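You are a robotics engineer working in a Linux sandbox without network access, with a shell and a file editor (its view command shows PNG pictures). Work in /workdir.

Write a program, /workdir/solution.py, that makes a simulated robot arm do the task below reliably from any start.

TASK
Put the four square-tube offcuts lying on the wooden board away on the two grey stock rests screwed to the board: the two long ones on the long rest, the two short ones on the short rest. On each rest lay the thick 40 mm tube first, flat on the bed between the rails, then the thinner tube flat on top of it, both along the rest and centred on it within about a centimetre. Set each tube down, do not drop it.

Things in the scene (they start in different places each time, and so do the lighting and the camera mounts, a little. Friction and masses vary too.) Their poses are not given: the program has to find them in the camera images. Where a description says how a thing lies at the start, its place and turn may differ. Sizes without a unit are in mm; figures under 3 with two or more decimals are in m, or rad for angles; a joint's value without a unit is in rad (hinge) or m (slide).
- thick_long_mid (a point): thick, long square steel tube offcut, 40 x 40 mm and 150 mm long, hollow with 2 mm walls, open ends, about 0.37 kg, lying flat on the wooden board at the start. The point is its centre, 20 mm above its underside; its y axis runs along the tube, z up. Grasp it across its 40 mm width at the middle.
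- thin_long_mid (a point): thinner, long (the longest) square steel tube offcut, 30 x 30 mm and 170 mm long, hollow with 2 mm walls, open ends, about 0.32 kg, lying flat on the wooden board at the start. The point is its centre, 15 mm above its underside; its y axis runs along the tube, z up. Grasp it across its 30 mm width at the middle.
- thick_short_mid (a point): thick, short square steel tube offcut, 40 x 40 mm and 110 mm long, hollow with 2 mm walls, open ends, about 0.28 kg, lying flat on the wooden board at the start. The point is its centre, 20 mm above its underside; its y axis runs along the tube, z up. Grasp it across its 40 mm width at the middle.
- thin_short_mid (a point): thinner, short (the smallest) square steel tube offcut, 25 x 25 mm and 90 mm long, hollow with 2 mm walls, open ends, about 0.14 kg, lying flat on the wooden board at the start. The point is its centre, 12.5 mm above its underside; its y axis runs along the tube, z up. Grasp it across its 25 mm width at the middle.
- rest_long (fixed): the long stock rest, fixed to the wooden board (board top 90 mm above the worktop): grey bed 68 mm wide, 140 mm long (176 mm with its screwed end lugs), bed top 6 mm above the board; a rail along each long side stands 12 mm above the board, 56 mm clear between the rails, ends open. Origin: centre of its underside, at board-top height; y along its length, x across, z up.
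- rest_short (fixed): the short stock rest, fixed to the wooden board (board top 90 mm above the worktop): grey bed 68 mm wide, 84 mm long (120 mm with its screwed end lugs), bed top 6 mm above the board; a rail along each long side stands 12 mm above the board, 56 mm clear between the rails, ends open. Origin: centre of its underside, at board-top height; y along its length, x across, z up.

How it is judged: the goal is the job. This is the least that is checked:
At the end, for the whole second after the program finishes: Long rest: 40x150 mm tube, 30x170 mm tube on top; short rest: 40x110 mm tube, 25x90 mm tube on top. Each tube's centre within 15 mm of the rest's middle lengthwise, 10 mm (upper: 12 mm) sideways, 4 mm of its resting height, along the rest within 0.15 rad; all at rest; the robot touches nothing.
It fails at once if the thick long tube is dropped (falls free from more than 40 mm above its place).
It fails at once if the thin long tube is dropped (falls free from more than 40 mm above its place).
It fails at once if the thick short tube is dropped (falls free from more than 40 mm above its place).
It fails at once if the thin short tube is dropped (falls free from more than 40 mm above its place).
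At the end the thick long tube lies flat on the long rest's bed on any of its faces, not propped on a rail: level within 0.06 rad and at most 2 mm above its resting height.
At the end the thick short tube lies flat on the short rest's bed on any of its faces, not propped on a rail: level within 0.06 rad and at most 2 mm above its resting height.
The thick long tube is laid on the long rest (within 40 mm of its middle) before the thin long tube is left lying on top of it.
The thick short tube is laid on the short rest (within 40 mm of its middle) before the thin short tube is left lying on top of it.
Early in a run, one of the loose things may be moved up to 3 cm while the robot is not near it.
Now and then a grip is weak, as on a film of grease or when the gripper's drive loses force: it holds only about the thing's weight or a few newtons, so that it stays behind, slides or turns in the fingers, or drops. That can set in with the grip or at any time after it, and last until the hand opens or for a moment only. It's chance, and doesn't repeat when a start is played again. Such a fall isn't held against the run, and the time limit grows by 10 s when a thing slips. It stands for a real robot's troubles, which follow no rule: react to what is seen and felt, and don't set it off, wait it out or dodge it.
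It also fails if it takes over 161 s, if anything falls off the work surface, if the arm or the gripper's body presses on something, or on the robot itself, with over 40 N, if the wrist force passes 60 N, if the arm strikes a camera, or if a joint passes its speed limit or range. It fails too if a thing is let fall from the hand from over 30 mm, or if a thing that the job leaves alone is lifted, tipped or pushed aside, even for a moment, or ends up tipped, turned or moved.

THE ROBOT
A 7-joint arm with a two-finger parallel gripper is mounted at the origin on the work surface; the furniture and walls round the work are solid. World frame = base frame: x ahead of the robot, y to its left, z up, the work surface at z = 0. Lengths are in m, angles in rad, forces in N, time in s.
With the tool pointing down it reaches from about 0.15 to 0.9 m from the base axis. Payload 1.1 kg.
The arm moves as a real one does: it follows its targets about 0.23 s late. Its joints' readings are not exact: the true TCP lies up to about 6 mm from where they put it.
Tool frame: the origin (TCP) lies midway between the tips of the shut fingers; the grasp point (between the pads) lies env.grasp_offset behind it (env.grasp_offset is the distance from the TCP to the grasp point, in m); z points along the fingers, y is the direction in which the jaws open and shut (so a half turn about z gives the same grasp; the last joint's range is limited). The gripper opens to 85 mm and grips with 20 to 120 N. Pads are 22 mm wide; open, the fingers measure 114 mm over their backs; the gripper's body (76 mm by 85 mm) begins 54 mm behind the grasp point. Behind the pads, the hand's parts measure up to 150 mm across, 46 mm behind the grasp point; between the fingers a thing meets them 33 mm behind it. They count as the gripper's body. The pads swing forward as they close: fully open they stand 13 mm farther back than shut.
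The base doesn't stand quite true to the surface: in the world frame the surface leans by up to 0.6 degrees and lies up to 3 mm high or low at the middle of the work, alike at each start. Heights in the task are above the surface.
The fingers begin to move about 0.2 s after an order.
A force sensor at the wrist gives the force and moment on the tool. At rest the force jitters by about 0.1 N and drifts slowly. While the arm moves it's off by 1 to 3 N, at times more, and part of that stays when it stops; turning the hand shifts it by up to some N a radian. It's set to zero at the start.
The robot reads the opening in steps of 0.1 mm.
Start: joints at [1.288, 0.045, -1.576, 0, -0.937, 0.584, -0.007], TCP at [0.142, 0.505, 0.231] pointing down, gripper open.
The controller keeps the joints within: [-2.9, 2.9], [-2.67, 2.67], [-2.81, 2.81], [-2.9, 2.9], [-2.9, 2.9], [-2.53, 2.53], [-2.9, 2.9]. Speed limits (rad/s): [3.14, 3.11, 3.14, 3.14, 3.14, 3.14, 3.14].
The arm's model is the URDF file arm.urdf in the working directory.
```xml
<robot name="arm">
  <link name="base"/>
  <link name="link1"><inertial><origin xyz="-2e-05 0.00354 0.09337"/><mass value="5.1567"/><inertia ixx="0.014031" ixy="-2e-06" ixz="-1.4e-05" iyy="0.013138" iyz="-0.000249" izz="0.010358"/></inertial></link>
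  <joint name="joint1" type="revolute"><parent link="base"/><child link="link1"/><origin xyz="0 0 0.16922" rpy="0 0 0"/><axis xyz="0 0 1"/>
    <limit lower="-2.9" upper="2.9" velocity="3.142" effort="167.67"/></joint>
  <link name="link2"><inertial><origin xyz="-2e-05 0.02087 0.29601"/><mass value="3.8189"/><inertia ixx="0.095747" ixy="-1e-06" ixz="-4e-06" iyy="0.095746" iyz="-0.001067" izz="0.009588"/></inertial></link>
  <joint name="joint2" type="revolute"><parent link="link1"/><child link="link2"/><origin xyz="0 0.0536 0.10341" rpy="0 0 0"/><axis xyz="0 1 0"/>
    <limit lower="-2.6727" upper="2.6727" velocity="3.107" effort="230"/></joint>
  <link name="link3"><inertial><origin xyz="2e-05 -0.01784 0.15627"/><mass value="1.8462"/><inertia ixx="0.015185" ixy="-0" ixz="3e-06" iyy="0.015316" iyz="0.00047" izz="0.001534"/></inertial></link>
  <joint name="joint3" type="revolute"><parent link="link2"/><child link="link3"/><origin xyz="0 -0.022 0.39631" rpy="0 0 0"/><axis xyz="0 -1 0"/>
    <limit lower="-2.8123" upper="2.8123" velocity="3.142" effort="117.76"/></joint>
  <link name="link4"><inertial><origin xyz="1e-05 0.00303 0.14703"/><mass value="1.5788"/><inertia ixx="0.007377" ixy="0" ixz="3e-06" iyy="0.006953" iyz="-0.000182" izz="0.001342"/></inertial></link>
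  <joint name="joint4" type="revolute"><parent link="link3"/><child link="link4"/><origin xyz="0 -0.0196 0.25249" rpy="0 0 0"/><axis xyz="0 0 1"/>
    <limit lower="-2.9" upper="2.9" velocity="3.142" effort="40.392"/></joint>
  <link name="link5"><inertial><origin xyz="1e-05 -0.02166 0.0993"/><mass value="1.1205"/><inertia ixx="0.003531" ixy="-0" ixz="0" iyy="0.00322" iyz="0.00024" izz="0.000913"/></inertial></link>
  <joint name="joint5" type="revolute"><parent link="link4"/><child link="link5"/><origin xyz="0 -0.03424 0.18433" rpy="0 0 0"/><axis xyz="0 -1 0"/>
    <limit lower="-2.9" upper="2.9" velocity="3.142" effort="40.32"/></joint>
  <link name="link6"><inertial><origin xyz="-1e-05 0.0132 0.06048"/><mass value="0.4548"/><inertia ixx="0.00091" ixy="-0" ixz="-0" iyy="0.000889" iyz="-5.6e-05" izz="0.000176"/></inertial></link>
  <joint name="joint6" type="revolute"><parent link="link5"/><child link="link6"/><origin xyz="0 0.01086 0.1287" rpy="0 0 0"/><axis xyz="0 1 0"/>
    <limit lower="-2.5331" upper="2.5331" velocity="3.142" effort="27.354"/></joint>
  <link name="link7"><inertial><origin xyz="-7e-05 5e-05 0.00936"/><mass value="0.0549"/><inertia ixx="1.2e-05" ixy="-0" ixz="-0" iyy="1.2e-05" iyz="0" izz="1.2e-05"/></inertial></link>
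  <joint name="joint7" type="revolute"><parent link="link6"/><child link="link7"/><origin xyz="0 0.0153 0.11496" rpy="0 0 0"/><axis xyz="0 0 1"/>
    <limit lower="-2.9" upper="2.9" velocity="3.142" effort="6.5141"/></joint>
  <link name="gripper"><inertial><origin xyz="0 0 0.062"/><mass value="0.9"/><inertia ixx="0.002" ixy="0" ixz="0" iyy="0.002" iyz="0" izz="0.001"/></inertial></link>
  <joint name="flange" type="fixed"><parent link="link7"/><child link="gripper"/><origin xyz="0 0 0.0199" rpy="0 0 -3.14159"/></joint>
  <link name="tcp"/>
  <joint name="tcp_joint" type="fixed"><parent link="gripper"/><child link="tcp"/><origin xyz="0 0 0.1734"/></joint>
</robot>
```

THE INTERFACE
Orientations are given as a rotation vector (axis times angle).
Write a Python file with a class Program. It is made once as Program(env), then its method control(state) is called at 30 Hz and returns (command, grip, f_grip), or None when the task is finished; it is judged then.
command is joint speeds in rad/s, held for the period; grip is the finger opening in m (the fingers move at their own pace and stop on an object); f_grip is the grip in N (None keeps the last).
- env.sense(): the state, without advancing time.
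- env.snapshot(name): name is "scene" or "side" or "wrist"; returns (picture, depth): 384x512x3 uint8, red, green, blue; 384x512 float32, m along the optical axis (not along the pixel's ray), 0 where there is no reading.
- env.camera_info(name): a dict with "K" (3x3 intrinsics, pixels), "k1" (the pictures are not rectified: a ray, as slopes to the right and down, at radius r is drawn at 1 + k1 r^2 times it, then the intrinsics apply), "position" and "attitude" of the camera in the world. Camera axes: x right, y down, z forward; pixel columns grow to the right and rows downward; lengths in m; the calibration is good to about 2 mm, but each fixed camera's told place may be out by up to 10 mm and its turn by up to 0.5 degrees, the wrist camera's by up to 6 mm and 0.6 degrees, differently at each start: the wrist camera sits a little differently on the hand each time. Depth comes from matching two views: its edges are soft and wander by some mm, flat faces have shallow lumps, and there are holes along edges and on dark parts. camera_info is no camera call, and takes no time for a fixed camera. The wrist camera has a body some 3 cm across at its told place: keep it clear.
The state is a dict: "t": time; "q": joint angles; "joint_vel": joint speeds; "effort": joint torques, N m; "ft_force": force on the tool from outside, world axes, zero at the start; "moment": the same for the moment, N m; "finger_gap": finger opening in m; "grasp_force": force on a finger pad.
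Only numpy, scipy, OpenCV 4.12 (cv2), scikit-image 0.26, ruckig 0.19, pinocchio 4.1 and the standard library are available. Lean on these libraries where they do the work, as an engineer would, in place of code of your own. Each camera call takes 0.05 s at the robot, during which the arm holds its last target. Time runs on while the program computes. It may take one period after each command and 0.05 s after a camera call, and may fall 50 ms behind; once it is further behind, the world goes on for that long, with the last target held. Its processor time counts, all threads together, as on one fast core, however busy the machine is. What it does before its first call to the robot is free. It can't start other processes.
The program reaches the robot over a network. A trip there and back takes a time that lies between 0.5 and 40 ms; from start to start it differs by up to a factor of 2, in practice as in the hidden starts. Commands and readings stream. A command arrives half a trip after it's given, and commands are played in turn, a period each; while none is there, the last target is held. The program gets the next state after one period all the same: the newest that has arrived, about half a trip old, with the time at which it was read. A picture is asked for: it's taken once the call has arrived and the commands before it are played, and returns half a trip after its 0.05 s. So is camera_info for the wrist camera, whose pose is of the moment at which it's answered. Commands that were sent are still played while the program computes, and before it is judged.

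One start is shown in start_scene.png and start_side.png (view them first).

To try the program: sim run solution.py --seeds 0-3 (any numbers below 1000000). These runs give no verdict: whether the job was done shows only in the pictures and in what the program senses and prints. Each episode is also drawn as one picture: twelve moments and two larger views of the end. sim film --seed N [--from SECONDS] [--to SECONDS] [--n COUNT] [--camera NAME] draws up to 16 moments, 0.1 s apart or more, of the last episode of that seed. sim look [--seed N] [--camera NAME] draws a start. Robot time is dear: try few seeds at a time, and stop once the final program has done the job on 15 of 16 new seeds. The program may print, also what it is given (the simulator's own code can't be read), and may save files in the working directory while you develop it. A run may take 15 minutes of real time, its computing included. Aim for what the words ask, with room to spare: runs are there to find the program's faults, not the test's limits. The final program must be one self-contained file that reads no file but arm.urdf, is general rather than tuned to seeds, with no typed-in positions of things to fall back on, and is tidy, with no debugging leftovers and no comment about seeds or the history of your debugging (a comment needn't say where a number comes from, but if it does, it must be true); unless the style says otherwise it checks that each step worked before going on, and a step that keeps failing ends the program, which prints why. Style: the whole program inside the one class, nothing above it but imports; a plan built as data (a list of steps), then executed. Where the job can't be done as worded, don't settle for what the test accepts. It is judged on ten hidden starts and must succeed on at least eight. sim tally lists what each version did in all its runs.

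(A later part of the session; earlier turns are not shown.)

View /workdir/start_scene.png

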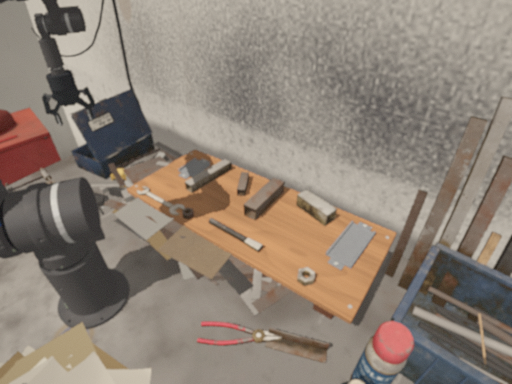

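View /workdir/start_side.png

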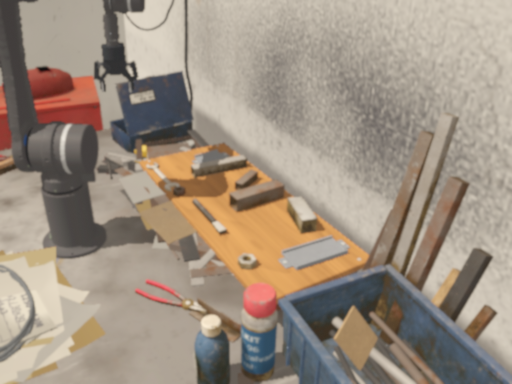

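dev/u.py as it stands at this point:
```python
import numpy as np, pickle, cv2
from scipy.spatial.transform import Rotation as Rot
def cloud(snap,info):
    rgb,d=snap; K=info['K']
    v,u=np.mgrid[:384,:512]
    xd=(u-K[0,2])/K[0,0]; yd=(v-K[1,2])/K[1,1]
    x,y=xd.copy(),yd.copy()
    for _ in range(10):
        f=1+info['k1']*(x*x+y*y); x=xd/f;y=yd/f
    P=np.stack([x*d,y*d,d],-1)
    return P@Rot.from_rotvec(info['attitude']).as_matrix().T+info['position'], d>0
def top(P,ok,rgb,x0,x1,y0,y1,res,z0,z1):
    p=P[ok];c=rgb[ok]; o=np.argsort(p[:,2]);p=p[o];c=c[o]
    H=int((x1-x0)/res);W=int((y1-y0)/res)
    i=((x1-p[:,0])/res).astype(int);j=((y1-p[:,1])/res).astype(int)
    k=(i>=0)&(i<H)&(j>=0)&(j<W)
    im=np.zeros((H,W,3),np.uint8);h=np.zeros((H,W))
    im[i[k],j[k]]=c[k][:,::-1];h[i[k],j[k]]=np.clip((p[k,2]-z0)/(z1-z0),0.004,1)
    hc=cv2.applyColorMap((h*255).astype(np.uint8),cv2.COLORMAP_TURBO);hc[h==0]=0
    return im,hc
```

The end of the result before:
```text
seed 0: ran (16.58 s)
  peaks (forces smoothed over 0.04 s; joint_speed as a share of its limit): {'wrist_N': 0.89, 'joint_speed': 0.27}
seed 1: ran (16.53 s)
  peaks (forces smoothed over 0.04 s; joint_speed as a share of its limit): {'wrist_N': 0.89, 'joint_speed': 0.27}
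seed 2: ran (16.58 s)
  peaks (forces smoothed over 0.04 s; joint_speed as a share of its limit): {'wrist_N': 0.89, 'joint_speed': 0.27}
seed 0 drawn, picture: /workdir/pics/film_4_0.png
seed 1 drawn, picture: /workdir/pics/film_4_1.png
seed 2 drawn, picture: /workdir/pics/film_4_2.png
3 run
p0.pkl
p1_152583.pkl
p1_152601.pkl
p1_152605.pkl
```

```bash
cd /workdir; cat > dev/a3.py <<'E'
from u import *
import glob
rows=[]
for f in sorted(glob.glob('data/p1_*')):
    d=pickle.load(open(f,'rb'))
    S=[s for s in d['shots'] if s['tag'] in('survey',)]
    rows.append(np.hstack([s['snap'][0][:,:,::-1] for s in S]))
cv2.imwrite('pics/t.png',np.vstack(rows))
rows=[]
for f in sorted(glob.glob('data/p1_*')):
    d=pickle.load(open(f,'rb'))
    r=[]
    for s in [s for s in d['shots'] if s['tag'] in('close',)]:
        P,ok=cloud(s['snap'],s['info'])
        hc=cv2.applyColorMap((np.clip((P[...,2]-0.08)/0.06,0,1)*255).astype(np.uint8),cv2.COLORMAP_TURBO);hc[~ok]=0
        r+=[s['snap'][0][:,:,::-1],hc]
    rows.append(np.hstack(r))
cv2.imwrite('pics/t2.png',np.vstack(rows))
L=d['log']
np.set_printoptions(precision=4,suppress=True,linewidth=200)
for k in range(100,len(L),4):
    st,q,g=L[k]; print('%.2f'%st['t'],(st['q']-q)*1000,st['ft_force'],g,st['finger_gap'],st['grasp_force'])
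E
python3 dev/a3.py
```

View /workdir/pics/t.png

View /workdir/pics/t2.png

View /workdir/pics/film_4_0.png

```text
3.55 [ 1.2514 -0.4407  0.9955  0.0751 -0.3367  0.0084  0.1713] [ 0.7656 -0.8423 -0.0253] 0.085 0.08497199999999999 0.0
3.68 [ 0.623  -0.4826  0.8929  0.0798 -0.1573  0.0102  0.0911] [ 0.6849 -0.6151 -0.097 ] 0.085 0.08497199999999999 0.0
3.82 [ 0.2715 -0.4988  0.8496  0.0742 -0.0612  0.0105  0.0488] [ 0.8687 -0.598  -0.1171] 0.085 0.08497199999999999 0.0
3.95 [ 0.1058 -0.4979  0.8339  0.0789 -0.0186  0.0098  0.0263] [ 0.6567 -0.6911 -0.1821] 0.085 0.08497199999999999 0.0
4.17 [ 1.8207 -0.2091  1.0248  0.0802  0.0997  0.01    1.8054] [ 0.5483 -0.6326 -0.0836] 0.085 0.08497199999999999 0.0
4.31 [21.8654  2.7917  3.166   0.087   0.9967  0.004  21.4811] [ 0.8072 -0.5643 -0.6421] 0.085 0.08497199999999999 0.0
4.44 [69.402   7.695   6.5896  0.1043  2.8619  0.0087 67.7714] [ 0.8985 -0.4319 -0.2907] 0.085 0.08497199999999999 0.0
4.58 [127.9941   7.0002   6.1055   0.1133   3.9221   0.0052 125.5232] [ 0.8247  0.1889 -0.8828] 0.085 0.08497199999999999 0.0
4.71 [169.0162  -3.8763  -1.4593   0.1037   2.0942   0.0053 166.5044] [ 0.3384 -1.4441  0.63  ] 0.085 0.08497199999999999 0.0
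4.84 [182.572  -21.9642 -14.3968   0.0891  -2.7895   0.0011 181.1766] [ 0.9244 -1.1135 -0.1832] 0.085 0.08497199999999999 0.0
4.97 [170.0945 -40.9225 -30.2426   0.0801  -9.0762   0.0225 170.0979] [ 0.9778 -1.9054 -0.3606] 0.085 0.08497199999999999 0.0
5.11 [128.1174 -43.052  -32.7496   0.0562  -9.2399   0.0096 129.858 ] [-0.5872 -1.3922 -1.5895] 0.085 0.08497199999999999 0.0
5.24 [ 72.9387 -31.2436 -24.4063   0.0497  -6.1349   0.0063  76.3327] [ 1.7313 -2.7896  0.2014] 0.085 0.08497199999999999 0.0
5.38 [ 28.7979 -17.1137 -13.9785   0.0482  -2.8782   0.0071  32.7578] [ 0.833  -0.9503  0.0241] 0.085 0.08497199999999999 0.0
5.51 [ 9.6313 -8.241  -6.179   0.066  -1.1103  0.0064 11.6642] [ 0.7915 -1.6149  0.0334] 0.085 0.08497199999999999 0.0
5.64 [ 3.9636 -3.8927 -2.1238  0.0809 -0.4264  0.0063  3.8252] [ 0.5621 -0.7899 -0.2944] 0.085 0.08497199999999999 0.0
5.78 [ 2.1207 -1.9961 -0.4685  0.0734 -0.1785  0.0122  1.1778] [ 1.0498 -1.0163  0.0939] 0.085 0.08497199999999999 0.0
5.91 [ 1.1936 -1.1515  0.2415  0.0782 -0.072   0.0086  0.3287] [ 1.0558 -0.7255 -0.2735] 0.085 0.08497199999999999 0.0
6.04 [ 0.6143 -0.7725  0.5608  0.0791 -0.0206  0.0076  0.0798] [ 1.1487 -0.8285 -0.1805] 0.085 0.08497199999999999 0.0
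6.17 [ 0.2767 -0.6058  0.6983  0.0757  0.0045  0.0091  0.0038] [ 0.9885 -0.6778 -0.2638] 0.085 0.08497199999999999 0.0
6.31 [ 0.1087 -0.5403  0.7661  0.0801  0.0188  0.0084 -0.0059] [ 0.9039 -0.7195 -0.4854] 0.085 0.08497199999999999 0.0
6.53 [ 0.4879 -0.7084  0.6529  0.0801 -0.011   0.0045  0.4525] [ 1.0989 -0.7444 -0.1852] 0.085 0.08497199999999999 0.0
6.67 [12.1493 -5.7547 -3.2659  0.084  -1.1319  0.0111 11.9502] [ 1.2606 -0.654  -0.4097] 0.085 0.08497199999999999 0.0
6.80 [ 46.7627 -22.3355 -16.2343   0.1046  -4.5763   0.0165  45.6308] [ 0.3481 -0.4274 -0.3487] 0.085 0.08497199999999999 0.0
6.93 [ 90.7517 -49.0506 -38.0996   0.1165  -9.1352   0.0176  88.7766] [0.6987 0.112  0.749 ] 0.085 0.08497199999999999 0.0
7.07 [119.7418 -76.9009 -63.1491   0.1029 -11.84     0.025  118.0852] [ 0.2049 -0.3495  0.5995] 0.085 0.08497199999999999 0.0
7.20 [124.9067 -96.7312 -84.1651   0.0957 -10.7662   0.0122 124.306 ] [ 0.2132 -0.3728  0.2953] 0.085 0.08497199999999999 0.0
7.33 [ 113.7538 -105.7509  -97.6713    0.0857   -6.6163    0.0171  114.3411] [ 1.6753 -1.3392 -0.2636] 0.085 0.08497199999999999 0.0
7.47 [ 86.627  -93.5227 -90.7948   0.0667  -1.6223   0.0079  88.3254] [ 0.2114  0.2998 -0.1343] 0.085 0.08497199999999999 0.0
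7.60 [ 51.6442 -61.6781 -62.1543   0.0541   1.0816  -0.0031  54.4188] [ 1.2441 -0.9228 -0.9929] 0.085 0.08497199999999999 0.0
7.73 [ 21.7852 -27.5564 -28.5543   0.0491   1.4149  -0.0003  24.798 ] [ 0.6845 -0.2989 -0.0847] 0.085 0.08497199999999999 0.0
7.87 [ 7.5353 -9.919  -9.8285  0.0633  1.4048  0.0051  9.0215] [ 1.4089 -1.0423  0.4227] 0.085 0.08497199999999999 0.0
8.00 [ 3.1269 -4.468  -3.0646  0.0766  1.397   0.0104  2.9776] [ 0.6607 -0.9427 -0.021 ] 0.085 0.08497199999999999 0.0
8.13 [ 1.7069 -2.6668 -0.7402  0.0794  1.3995  0.0132  0.9114] [ 1.147  -0.7626 -0.3365] 0.085 0.08497199999999999 0.0
8.27 [ 0.9646 -1.6703  0.1285  0.078   1.3907  0.0079  0.25  ] [ 0.9844 -0.5357  0.0014] 0.085 0.08497199999999999 0.0
8.40 [ 0.5017 -1.0687  0.4942  0.0781  1.3934  0.0113  0.0567] [ 0.8715 -0.965   0.1685] 0.085 0.08497199999999999 0.0
8.53 [ 0.2272 -0.7494  0.6758  0.0776  0.7981  0.0127  0.0014] [ 0.9512 -0.5495  0.038 ] 0.085 0.08497199999999999 0.0
8.67 [ 0.0935 -0.5988  0.7413 -0.1314  0.4431  0.0154 -0.0179] [ 0.8851 -1.0508 -0.1284] 0.085 0.08497199999999999 0.0
8.89 [ 0.0042 -0.5037  0.8691 -0.355   0.1163  0.0062 -0.0282] [ 0.8801 -0.7449  0.1681] 0.085 0.08497199999999999 0.0
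9.03 [-1.3603  1.3153  9.8972 -0.3506 -7.1222  0.0095 -1.3783] [ 1.0024 -0.7759  0.1019] 0.085 0.08497199999999999 0.0
9.16 [ -7.6553   8.8844  50.1483  -0.3586 -39.6068   0.0163  -7.6801] [ 0.9607 -0.5084  0.9237] 0.085 0.08497199999999999 0.0
9.29 [-17.2434  18.1003  94.5091  -0.3677 -75.3769   0.0047 -15.0334] [ 1.6928 -1.4527 -0.2405] 0.085 0.08497199999999999 0.0
9.43 [-21.0113  17.2005 109.9608  -0.3599 -94.2283   0.0103 -18.8434] [ 0.9312 -0.5864  1.7382] 0.085 0.08497199999999999 0.0
9.56 [-18.6081  11.5692  92.097   -0.3483 -82.8523   0.0033 -16.811 ] [ 1.5602 -1.0481 -0.4083] 0.085 0.08497199999999999 0.0
9.69 [-11.5213   7.1848  51.3058  -0.349  -48.3423   0.0186 -10.1229] [ 1.6412 -1.0785 -0.6033] 0.085 0.08497199999999999 0.0
9.82 [ -5.4034   4.3849  20.331   -0.3465 -19.8498   0.0113  -4.2793] [ 1.6232 -0.6821 -0.527 ] 0.085 0.08497199999999999 0.0
9.96 [-2.2346  1.7017  8.1544 -0.3543 -7.0619  0.0159 -1.6221] [ 0.641  -1.1374 -0.0782] 0.085 0.08497199999999999 0.0
10.09 [-0.926   0.2073  4.0126 -0.3559 -2.4037  0.012  -0.609 ] [ 0.8578 -0.8707  0.2235] 0.085 0.08497199999999999 0.0
10.22 [-0.3956 -0.3137  2.2574 -0.3526 -0.8157  0.0074 -0.2437] [ 0.6962 -0.6443  0.1949] 0.085 0.08497199999999999 0.0
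10.36 [-0.1635 -0.4482  1.4644 -0.3571 -0.2753  0.0091 -0.101 ] [ 1.0494 -1.2286  0.1828] 0.085 0.08497199999999999 0.0
10.49 [-0.0661 -0.491   1.1102 -0.359  -0.0774  0.0144 -0.0504] [ 0.9247 -1.088  -0.035 ] 0.085 0.08497199999999999 0.0
10.71 [-0.2904 -0.1498  1.2613 -0.3567 -0.0016  0.0114 -0.3101] [ 0.9816 -0.9338  0.03  ] 0.085 0.08497199999999999 0.0
10.84 [-7.5419  8.707  10.3217 -0.3619 -0.2289  0.0098 -7.4382] [ 1.0672 -1.073   0.0407] 0.085 0.08497199999999999 0.0
10.97 [-30.4941  35.2493  36.8611  -0.3691  -0.3595   0.003  -29.7252] [ 1.3614 -1.7729 -0.0579] 0.085 0.08497199999999999 0.0
11.11 [-65.2499  69.5175  69.1892  -0.3789   1.234   -0.0012 -63.7475] [ 1.0833 -2.7301 -0.8276] 0.085 0.08497199999999999 0.0
11.24 [-98.9738  92.3502  88.0268  -0.3738   5.8073   0.002  -97.5192] [ 0.8127 -0.6865 -0.2276] 0.085 0.08497199999999999 0.0
11.38 [-122.1609   96.2722   87.9809   -0.3616   12.9809    0.0083 -121.2521] [ 1.0435 -2.319  -0.0809] 0.085 0.08497199999999999 0.0
11.51 [-138.8623   89.2116   78.163    -0.3568   17.3531    0.0138 -138.5443] [ 1.3303 -1.1911 -2.2524] 0.085 0.08497199999999999 0.0
11.64 [-152.946    76.9763   64.7397   -0.3637   18.8424    0.0112 -152.9384] [ 1.172  -2.2459  2.5809] 0.085 0.08497199999999999 0.0
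11.78 [-157.3805   59.615    48.658    -0.3487   17.7954    0.0157 -157.5871] [ 0.7803 -2.1182  0.8195] 0.085 0.08497199999999999 0.0
11.91 [-133.2026   37.4043   30.4869   -0.3385   13.988     0.0162 -134.3738] [ 2.2708 -0.8369  0.9647] 0.085 0.08497199999999999 0.0
12.04 [-84.5284  17.7011  15.2931  -0.3183   9.6557   0.0203 -87.4059] [ 0.4356 -0.6454 -0.7735] 0.085 0.08497199999999999 0.0
12.18 [-36.3237   5.0715   5.7129  -0.3214   6.5512   0.0128 -40.3756] [ 1.1105 -0.4476 -0.9455] 0.085 0.08497199999999999 0.0
12.31 [-12.0242   0.4105   2.0225  -0.3388   3.4621   0.0091 -14.7706] [ 0.8627 -0.4546 -0.0413] 0.085 0.08497199999999999 0.0
12.44 [-4.5749 -0.0913  1.1825 -0.35    1.7457  0.0069 -4.9247] [ 0.4732 -0.3272  0.0841] 0.085 0.08497199999999999 0.0
12.57 [-2.3437 -0.0933  0.9613 -0.3546  0.9064  0.0069 -1.5415] [ 1.2397 -0.5794  0.0259] 0.085 0.08497199999999999 0.0
12.71 [-1.3322 -0.088   0.8827 -0.3587  0.4812  0.0125 -0.4528] [ 1.2363 -0.8551 -0.0096] 0.085 0.08497199999999999 0.0
12.84 [-0.6972 -0.0869  0.8494 -0.3539  0.2692  0.0088 -0.1169] [ 1.2646 -0.7125  0.0834] 0.085 0.08497199999999999 0.0
12.97 [-0.3208 -0.5154  0.8246 -0.3539  0.1568  0.0099 -0.0194] [ 1.39   -0.8239 -0.0349] 0.085 0.08497199999999999 0.0
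13.20 [-0.0579 -0.6367  0.8223 -0.3593  0.0767  0.0087  0.0007] [ 1.4176 -0.7648  0.1219] 0.05 0.08497199999999999 0.0
13.33 [-0.0049 -0.6487  0.8327 -0.3588  0.063   0.005   0.0014] [ 1.2898 -0.8229 -0.2677] 0.05 0.083658 0.0
13.47 [ 0.0027 -0.6456  0.8188 -0.3551  0.059   0.0162 -0.0016] [ 1.2616 -0.6798 -0.1836] 0.05 0.065846 0.0
13.60 [ 0.0015 -0.6449  0.8298 -0.3563  0.0602  0.0111  0.0047] [ 1.0987 -0.9244  0.0219] 0.05 0.050078 0.0
13.73 [ 0.0045 -0.6446  0.8232 -0.3553  0.054   0.0092  0.0001] [ 1.4018 -0.7859  0.1438] 0.05 0.049932 0.0
13.87 [ 0.0088 -0.6417  0.8242 -0.3513  0.0565  0.0123  0.0002] [ 1.195  -0.8966  0.0962] 0.05 0.049932 0.0
14.00 [ 0.0026 -0.6446  0.8239 -0.3556  0.0591  0.0073  0.0045] [ 1.3657 -0.7955 -0.0234] 0.05 0.049932 0.0
14.22 [ 0.0025 -0.645   0.8249 -0.3538  0.0575  0.0075  0.0048] [ 1.2711 -0.6629 -0.0201] 0.0 0.049932 0.0
14.36 [ 0.0118 -0.6451  0.8275 -0.3555  0.0544  0.0099 -0.0007] [ 1.1288 -0.9098 -0.1218] 0.0 0.049932 0.0
14.49 [ 0.0097 -0.6405  0.8242 -0.3509  0.0571  0.0075  0.0029] [ 1.2928 -0.8018 -0.1724] 0.0 0.039273999999999996 0.0
14.62 [ 0.0063 -0.6474  0.8211 -0.3574  0.0544  0.013   0.0011] [ 1.2227 -1.0143 -0.2462] 0.0 0.019272 0.0
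14.76 [ 0.0093 -0.6367  0.8263 -0.3566  0.0579  0.0096  0.0024] [ 1.2876 -0.929  -0.1151] 0.0 0.000584 0.0
14.89 [ 0.0032 -0.6442  0.8198 -0.3542  0.0546  0.0085 -0.0008] [ 1.1206 -0.8353  0.26  ] 0.0 0.0 0.0
15.03 [ 0.0034 -0.6427  0.8219 -0.3561  0.0623  0.0117  0.0027] [ 1.1274 -0.9617  0.0376] 0.0 0.0 0.0
15.16 [ 0.0087 -0.6441  0.8208 -0.3531  0.0576  0.013   0.0067] [ 1.2183 -0.8273 -0.1294] 0.0 0.0 0.0
```

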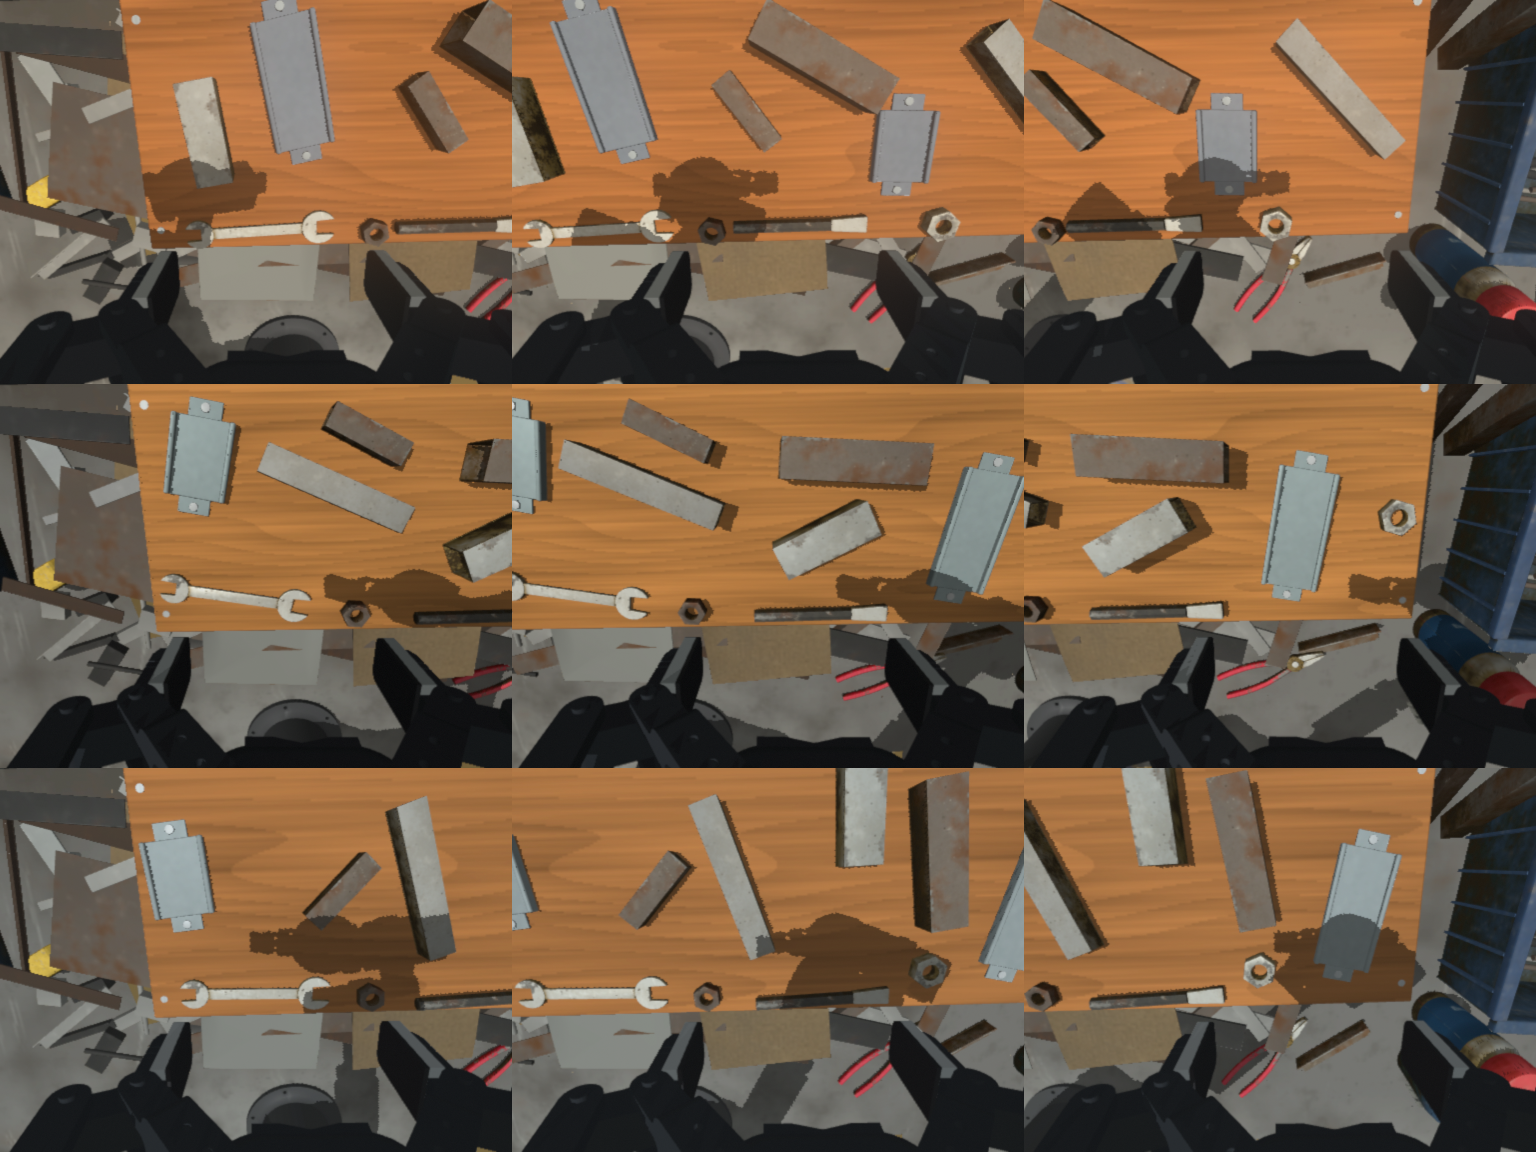

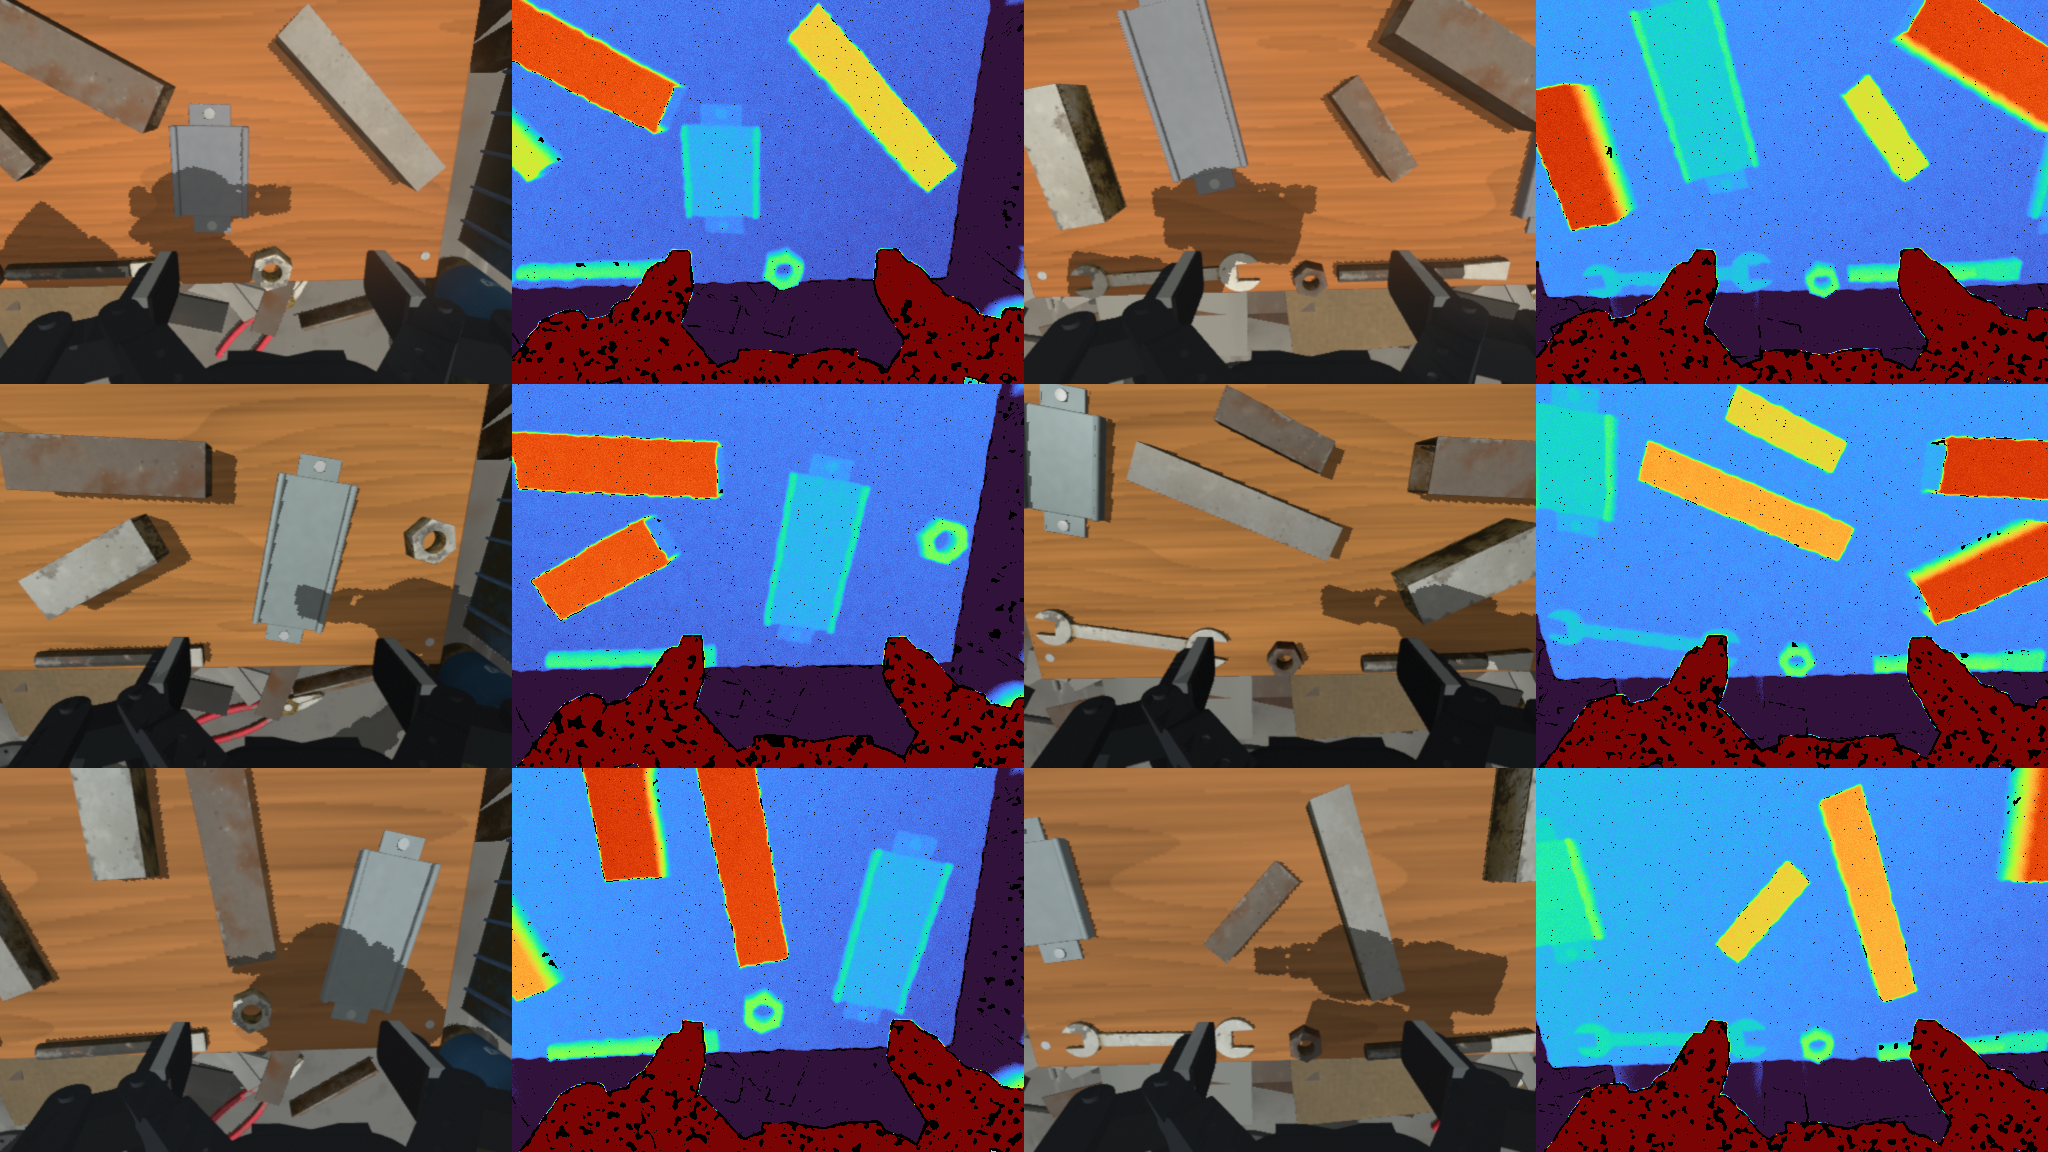

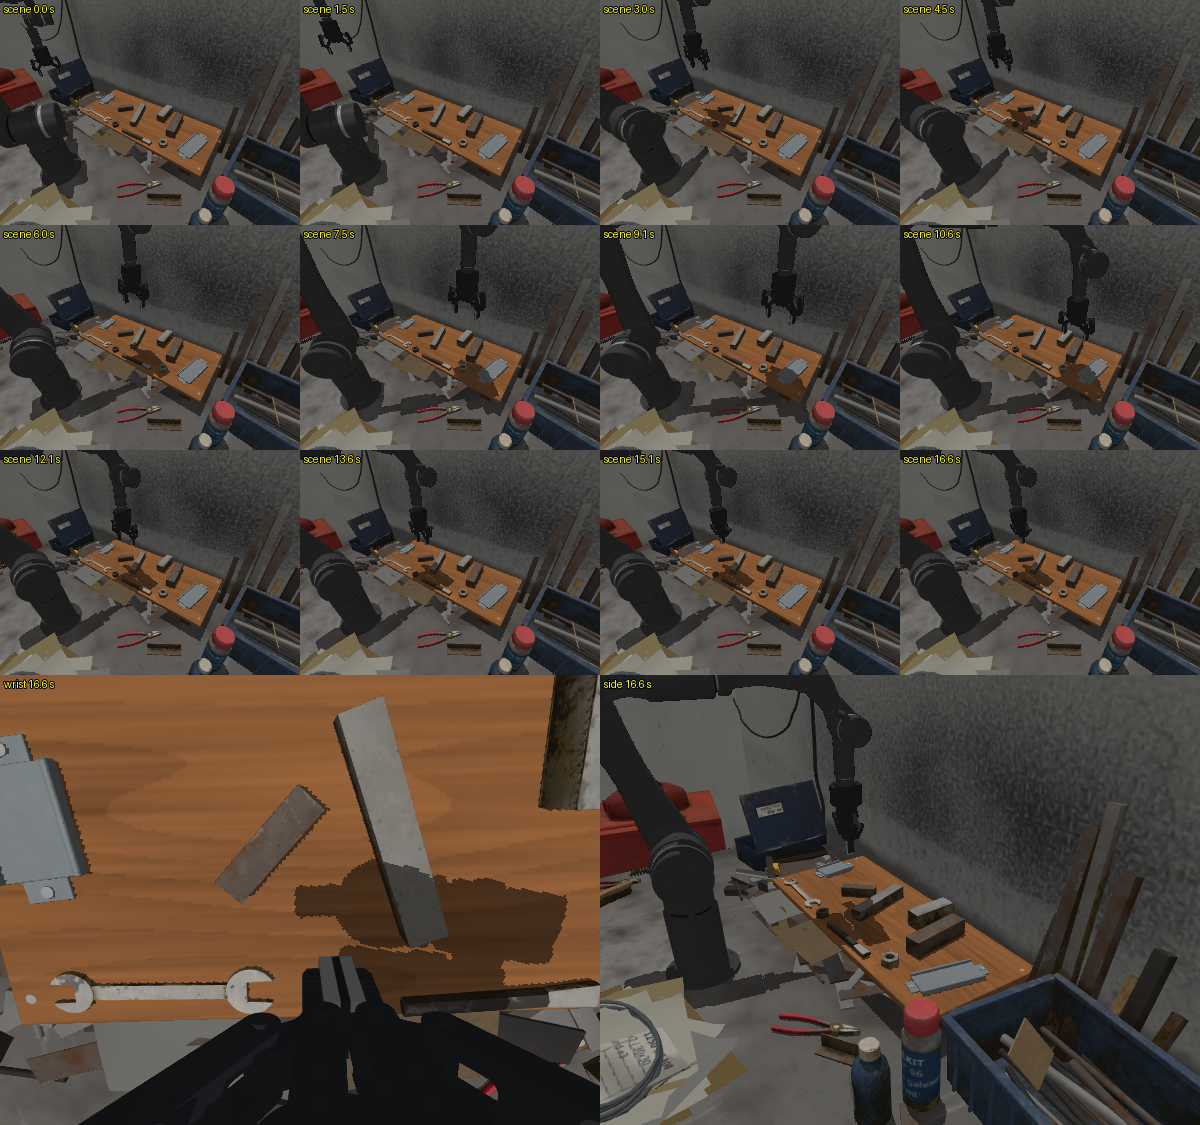

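```bash
cd /workdir; cat > dev/a4.py <<'E'
from u import *
import glob, pinocchio as pin
np.set_printoptions(precision=4,suppress=True,linewidth=200)
m=pin.buildModelFromUrdf('arm.urdf'); D=m.createData()
def plot(a,b,c,ra,rb,s=4):
    im=np.full((int((rb[1]-rb[0])*s),int((ra[1]-ra[0])*s),3),255,np.uint8)
    for g in range(-200,200,10):
        cv2.line(im,(int((g-ra[0])*s),0),(int((g-ra[0])*s),9999),(220,220,220) if g else (0,0,255))
        cv2.line(im,(0,int((g-rb[0])*s)),(9999,int((g-rb[0])*s)),(220,220,220) if g else (0,0,255))
    for x,y,cc in zip(a,b,c):
        cv2.circle(im,(int((x-ra[0])*s),int((y-rb[0])*s)),0,(0,0,0) if cc.mean()<55 else (0,160,0),-1)
    return im
rows=[]
for f in sorted(glob.glob('data/p1_*')):
    d=pickle.load(open(f,'rb')); r=[]
    for s in d['shots']:
        if s['name']!='wrist': continue
        pin.framesForwardKinematics(m,D,np.array(s['q'])); T=D.oMf[m.getFrameId('tcp')]
        P,ok=cloud(s['snap'],s['info']); rgb=s['snap'][0]
        Q=((P-T.translation)@T.rotation)
        c=rgb.astype(float); o=ok&(c[...,0]-c[...,2]>0.45*c[...,0])&(abs(P[...,2]-.093)<.012)
        p=P[o]
        if len(p)>1000:
            co=np.linalg.lstsq(np.c_[p[:,:2]-[.44,-.04],np.ones(len(p))],p[:,2],rcond=None)[0]
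        else: co=0
        print(s['tag'],T.rotation.T@(s['info']['position']-T.translation),co, s['info']['K'][0], s['info']['k1'])
        if s['tag'] in('start','g50','g0'):
            k=ok&(Q[...,2]<0.01)&(np.abs(Q[...,0])<0.03); q=Q[k]*1000
            r.append(np.vstack([plot(q[:,1],q[:,2],rgb[k],(-75,75),(-90,10)),plot(q[:,1],q[:,0],rgb[k],(-75,75),(-20,30))]))
    rows.append(np.hstack(r))
cv2.imwrite('pics/t.png',np.vstack(rows))
E
python3 dev/a4.py
```

View /workdir/pics/t.png

```text
start [ 0.072  -0.0129 -0.1432] 0 [316.0913   0.     252.8886] -0.0018783123263776047
survey [ 0.072  -0.0128 -0.1431] [0.0046 0.0077 0.0893] [316.0913   0.     252.8886] -0.0018783123263776047
survey [ 0.072  -0.0128 -0.1431] [0.0036 0.0083 0.0894] [316.0913   0.     252.8886] -0.0018783123263776047
survey [ 0.0719 -0.0128 -0.1431] [0.0035 0.0089 0.0889] [316.0913   0.     252.8886] -0.0018783123263776047
close [ 0.072  -0.0129 -0.143 ] [0.0028 0.0091 0.0895] [316.0913   0.     252.8886] -0.0018783123263776047
close [ 0.072  -0.0129 -0.1431] [0.0036 0.0084 0.0899] [316.0913   0.     252.8886] -0.0018783123263776047
g50 [ 0.072  -0.0129 -0.1431] [0.0037 0.0083 0.0899] [316.0913   0.     252.8886] -0.0018783123263776047
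g0 [ 0.072  -0.0129 -0.1431] [0.0034 0.0082 0.0899] [316.0913   0.     252.8886] -0.0018783123263776047
start [ 0.072  -0.0128 -0.1432] [ 0.0457 -0.1266  0.1379] [316.0913   0.     252.8886] -0.0018783123263776047
survey [ 0.072  -0.0128 -0.1431] [0.0085 0.0017 0.0926] [316.0913   0.     252.8886] -0.0018783123263776047
survey [ 0.072  -0.0128 -0.1431] [0.0084 0.0022 0.0912] [316.0913   0.     252.8886] -0.0018783123263776047
survey [ 0.072  -0.0128 -0.1431] [0.0073 0.002  0.0891] [316.0913   0.     252.8886] -0.0018783123263776047
close [ 0.072  -0.0129 -0.1431] [0.0071 0.002  0.0889] [316.0913   0.     252.8886] -0.0018783123263776047
close [ 0.072  -0.0129 -0.1431] [0.0083 0.0011 0.0917] [316.0913   0.     252.8886] -0.0018783123263776047
g50 [ 0.072  -0.0128 -0.1431] [0.008  0.001  0.0917] [316.0913   0.     252.8886] -0.0018783123263776047
g0 [ 0.072  -0.0128 -0.1431] [0.008  0.0009 0.0917] [316.0913   0.     252.8886] -0.0018783123263776047
start [ 0.0721 -0.0129 -0.1432] [ 0.0481 -0.1674  0.1507] [316.0913   0.     252.8886] -0.0018783123263776047
survey [ 0.072  -0.0128 -0.1431] [0.0024 0.0148 0.0896] [316.0913   0.     252.8886] -0.0018783123263776047
survey [ 0.072  -0.0128 -0.1431] [0.0033 0.0136 0.0914] [316.0913   0.     252.8886] -0.0018783123263776047
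survey [ 0.072  -0.0129 -0.1431] [0.0025 0.0142 0.0921] [316.0913   0.     252.8886] -0.0018783123263776047
close [ 0.072  -0.0129 -0.143 ] [0.0021 0.0143 0.0922] [316.0913   0.     252.8886] -0.0018783123263776047
close [ 0.072  -0.0129 -0.1431] [0.0035 0.014  0.0909] [316.0913   0.     252.8886] -0.0018783123263776047
g50 [ 0.072  -0.0129 -0.1431] [0.0033 0.0139 0.0909] [316.0913   0.     252.8886] -0.0018783123263776047
g0 [ 0.072  -0.0129 -0.1431] [0.0035 0.014  0.0909] [316.0913   0.     252.8886] -0.0018783123263776047
```

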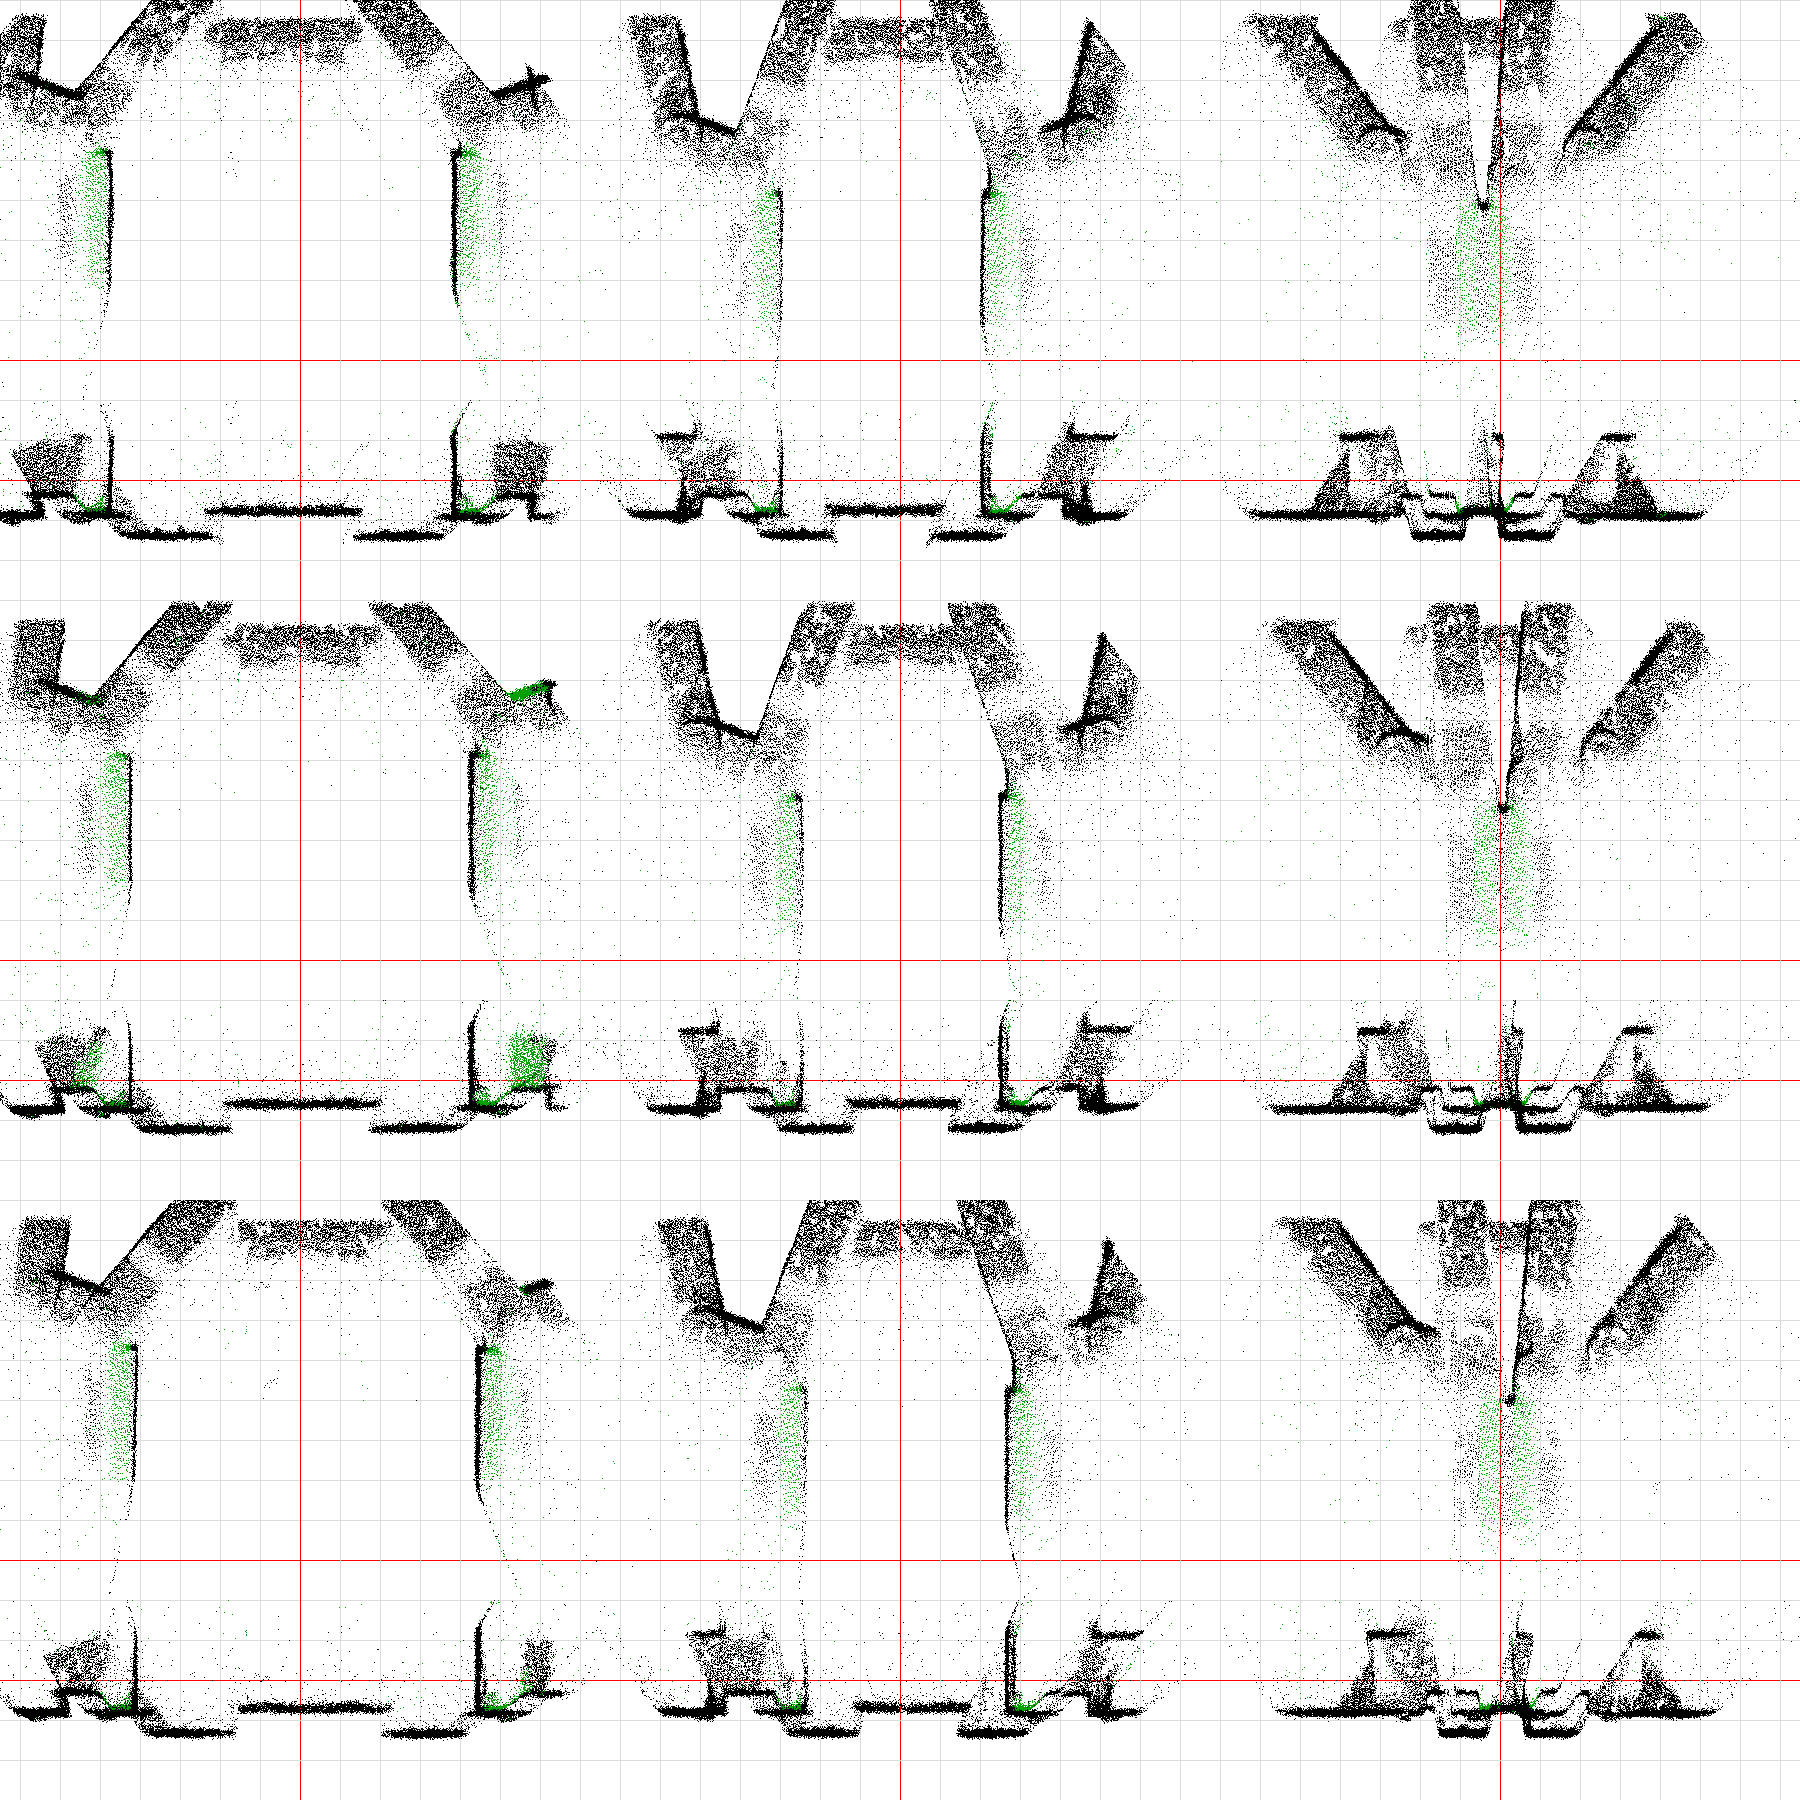

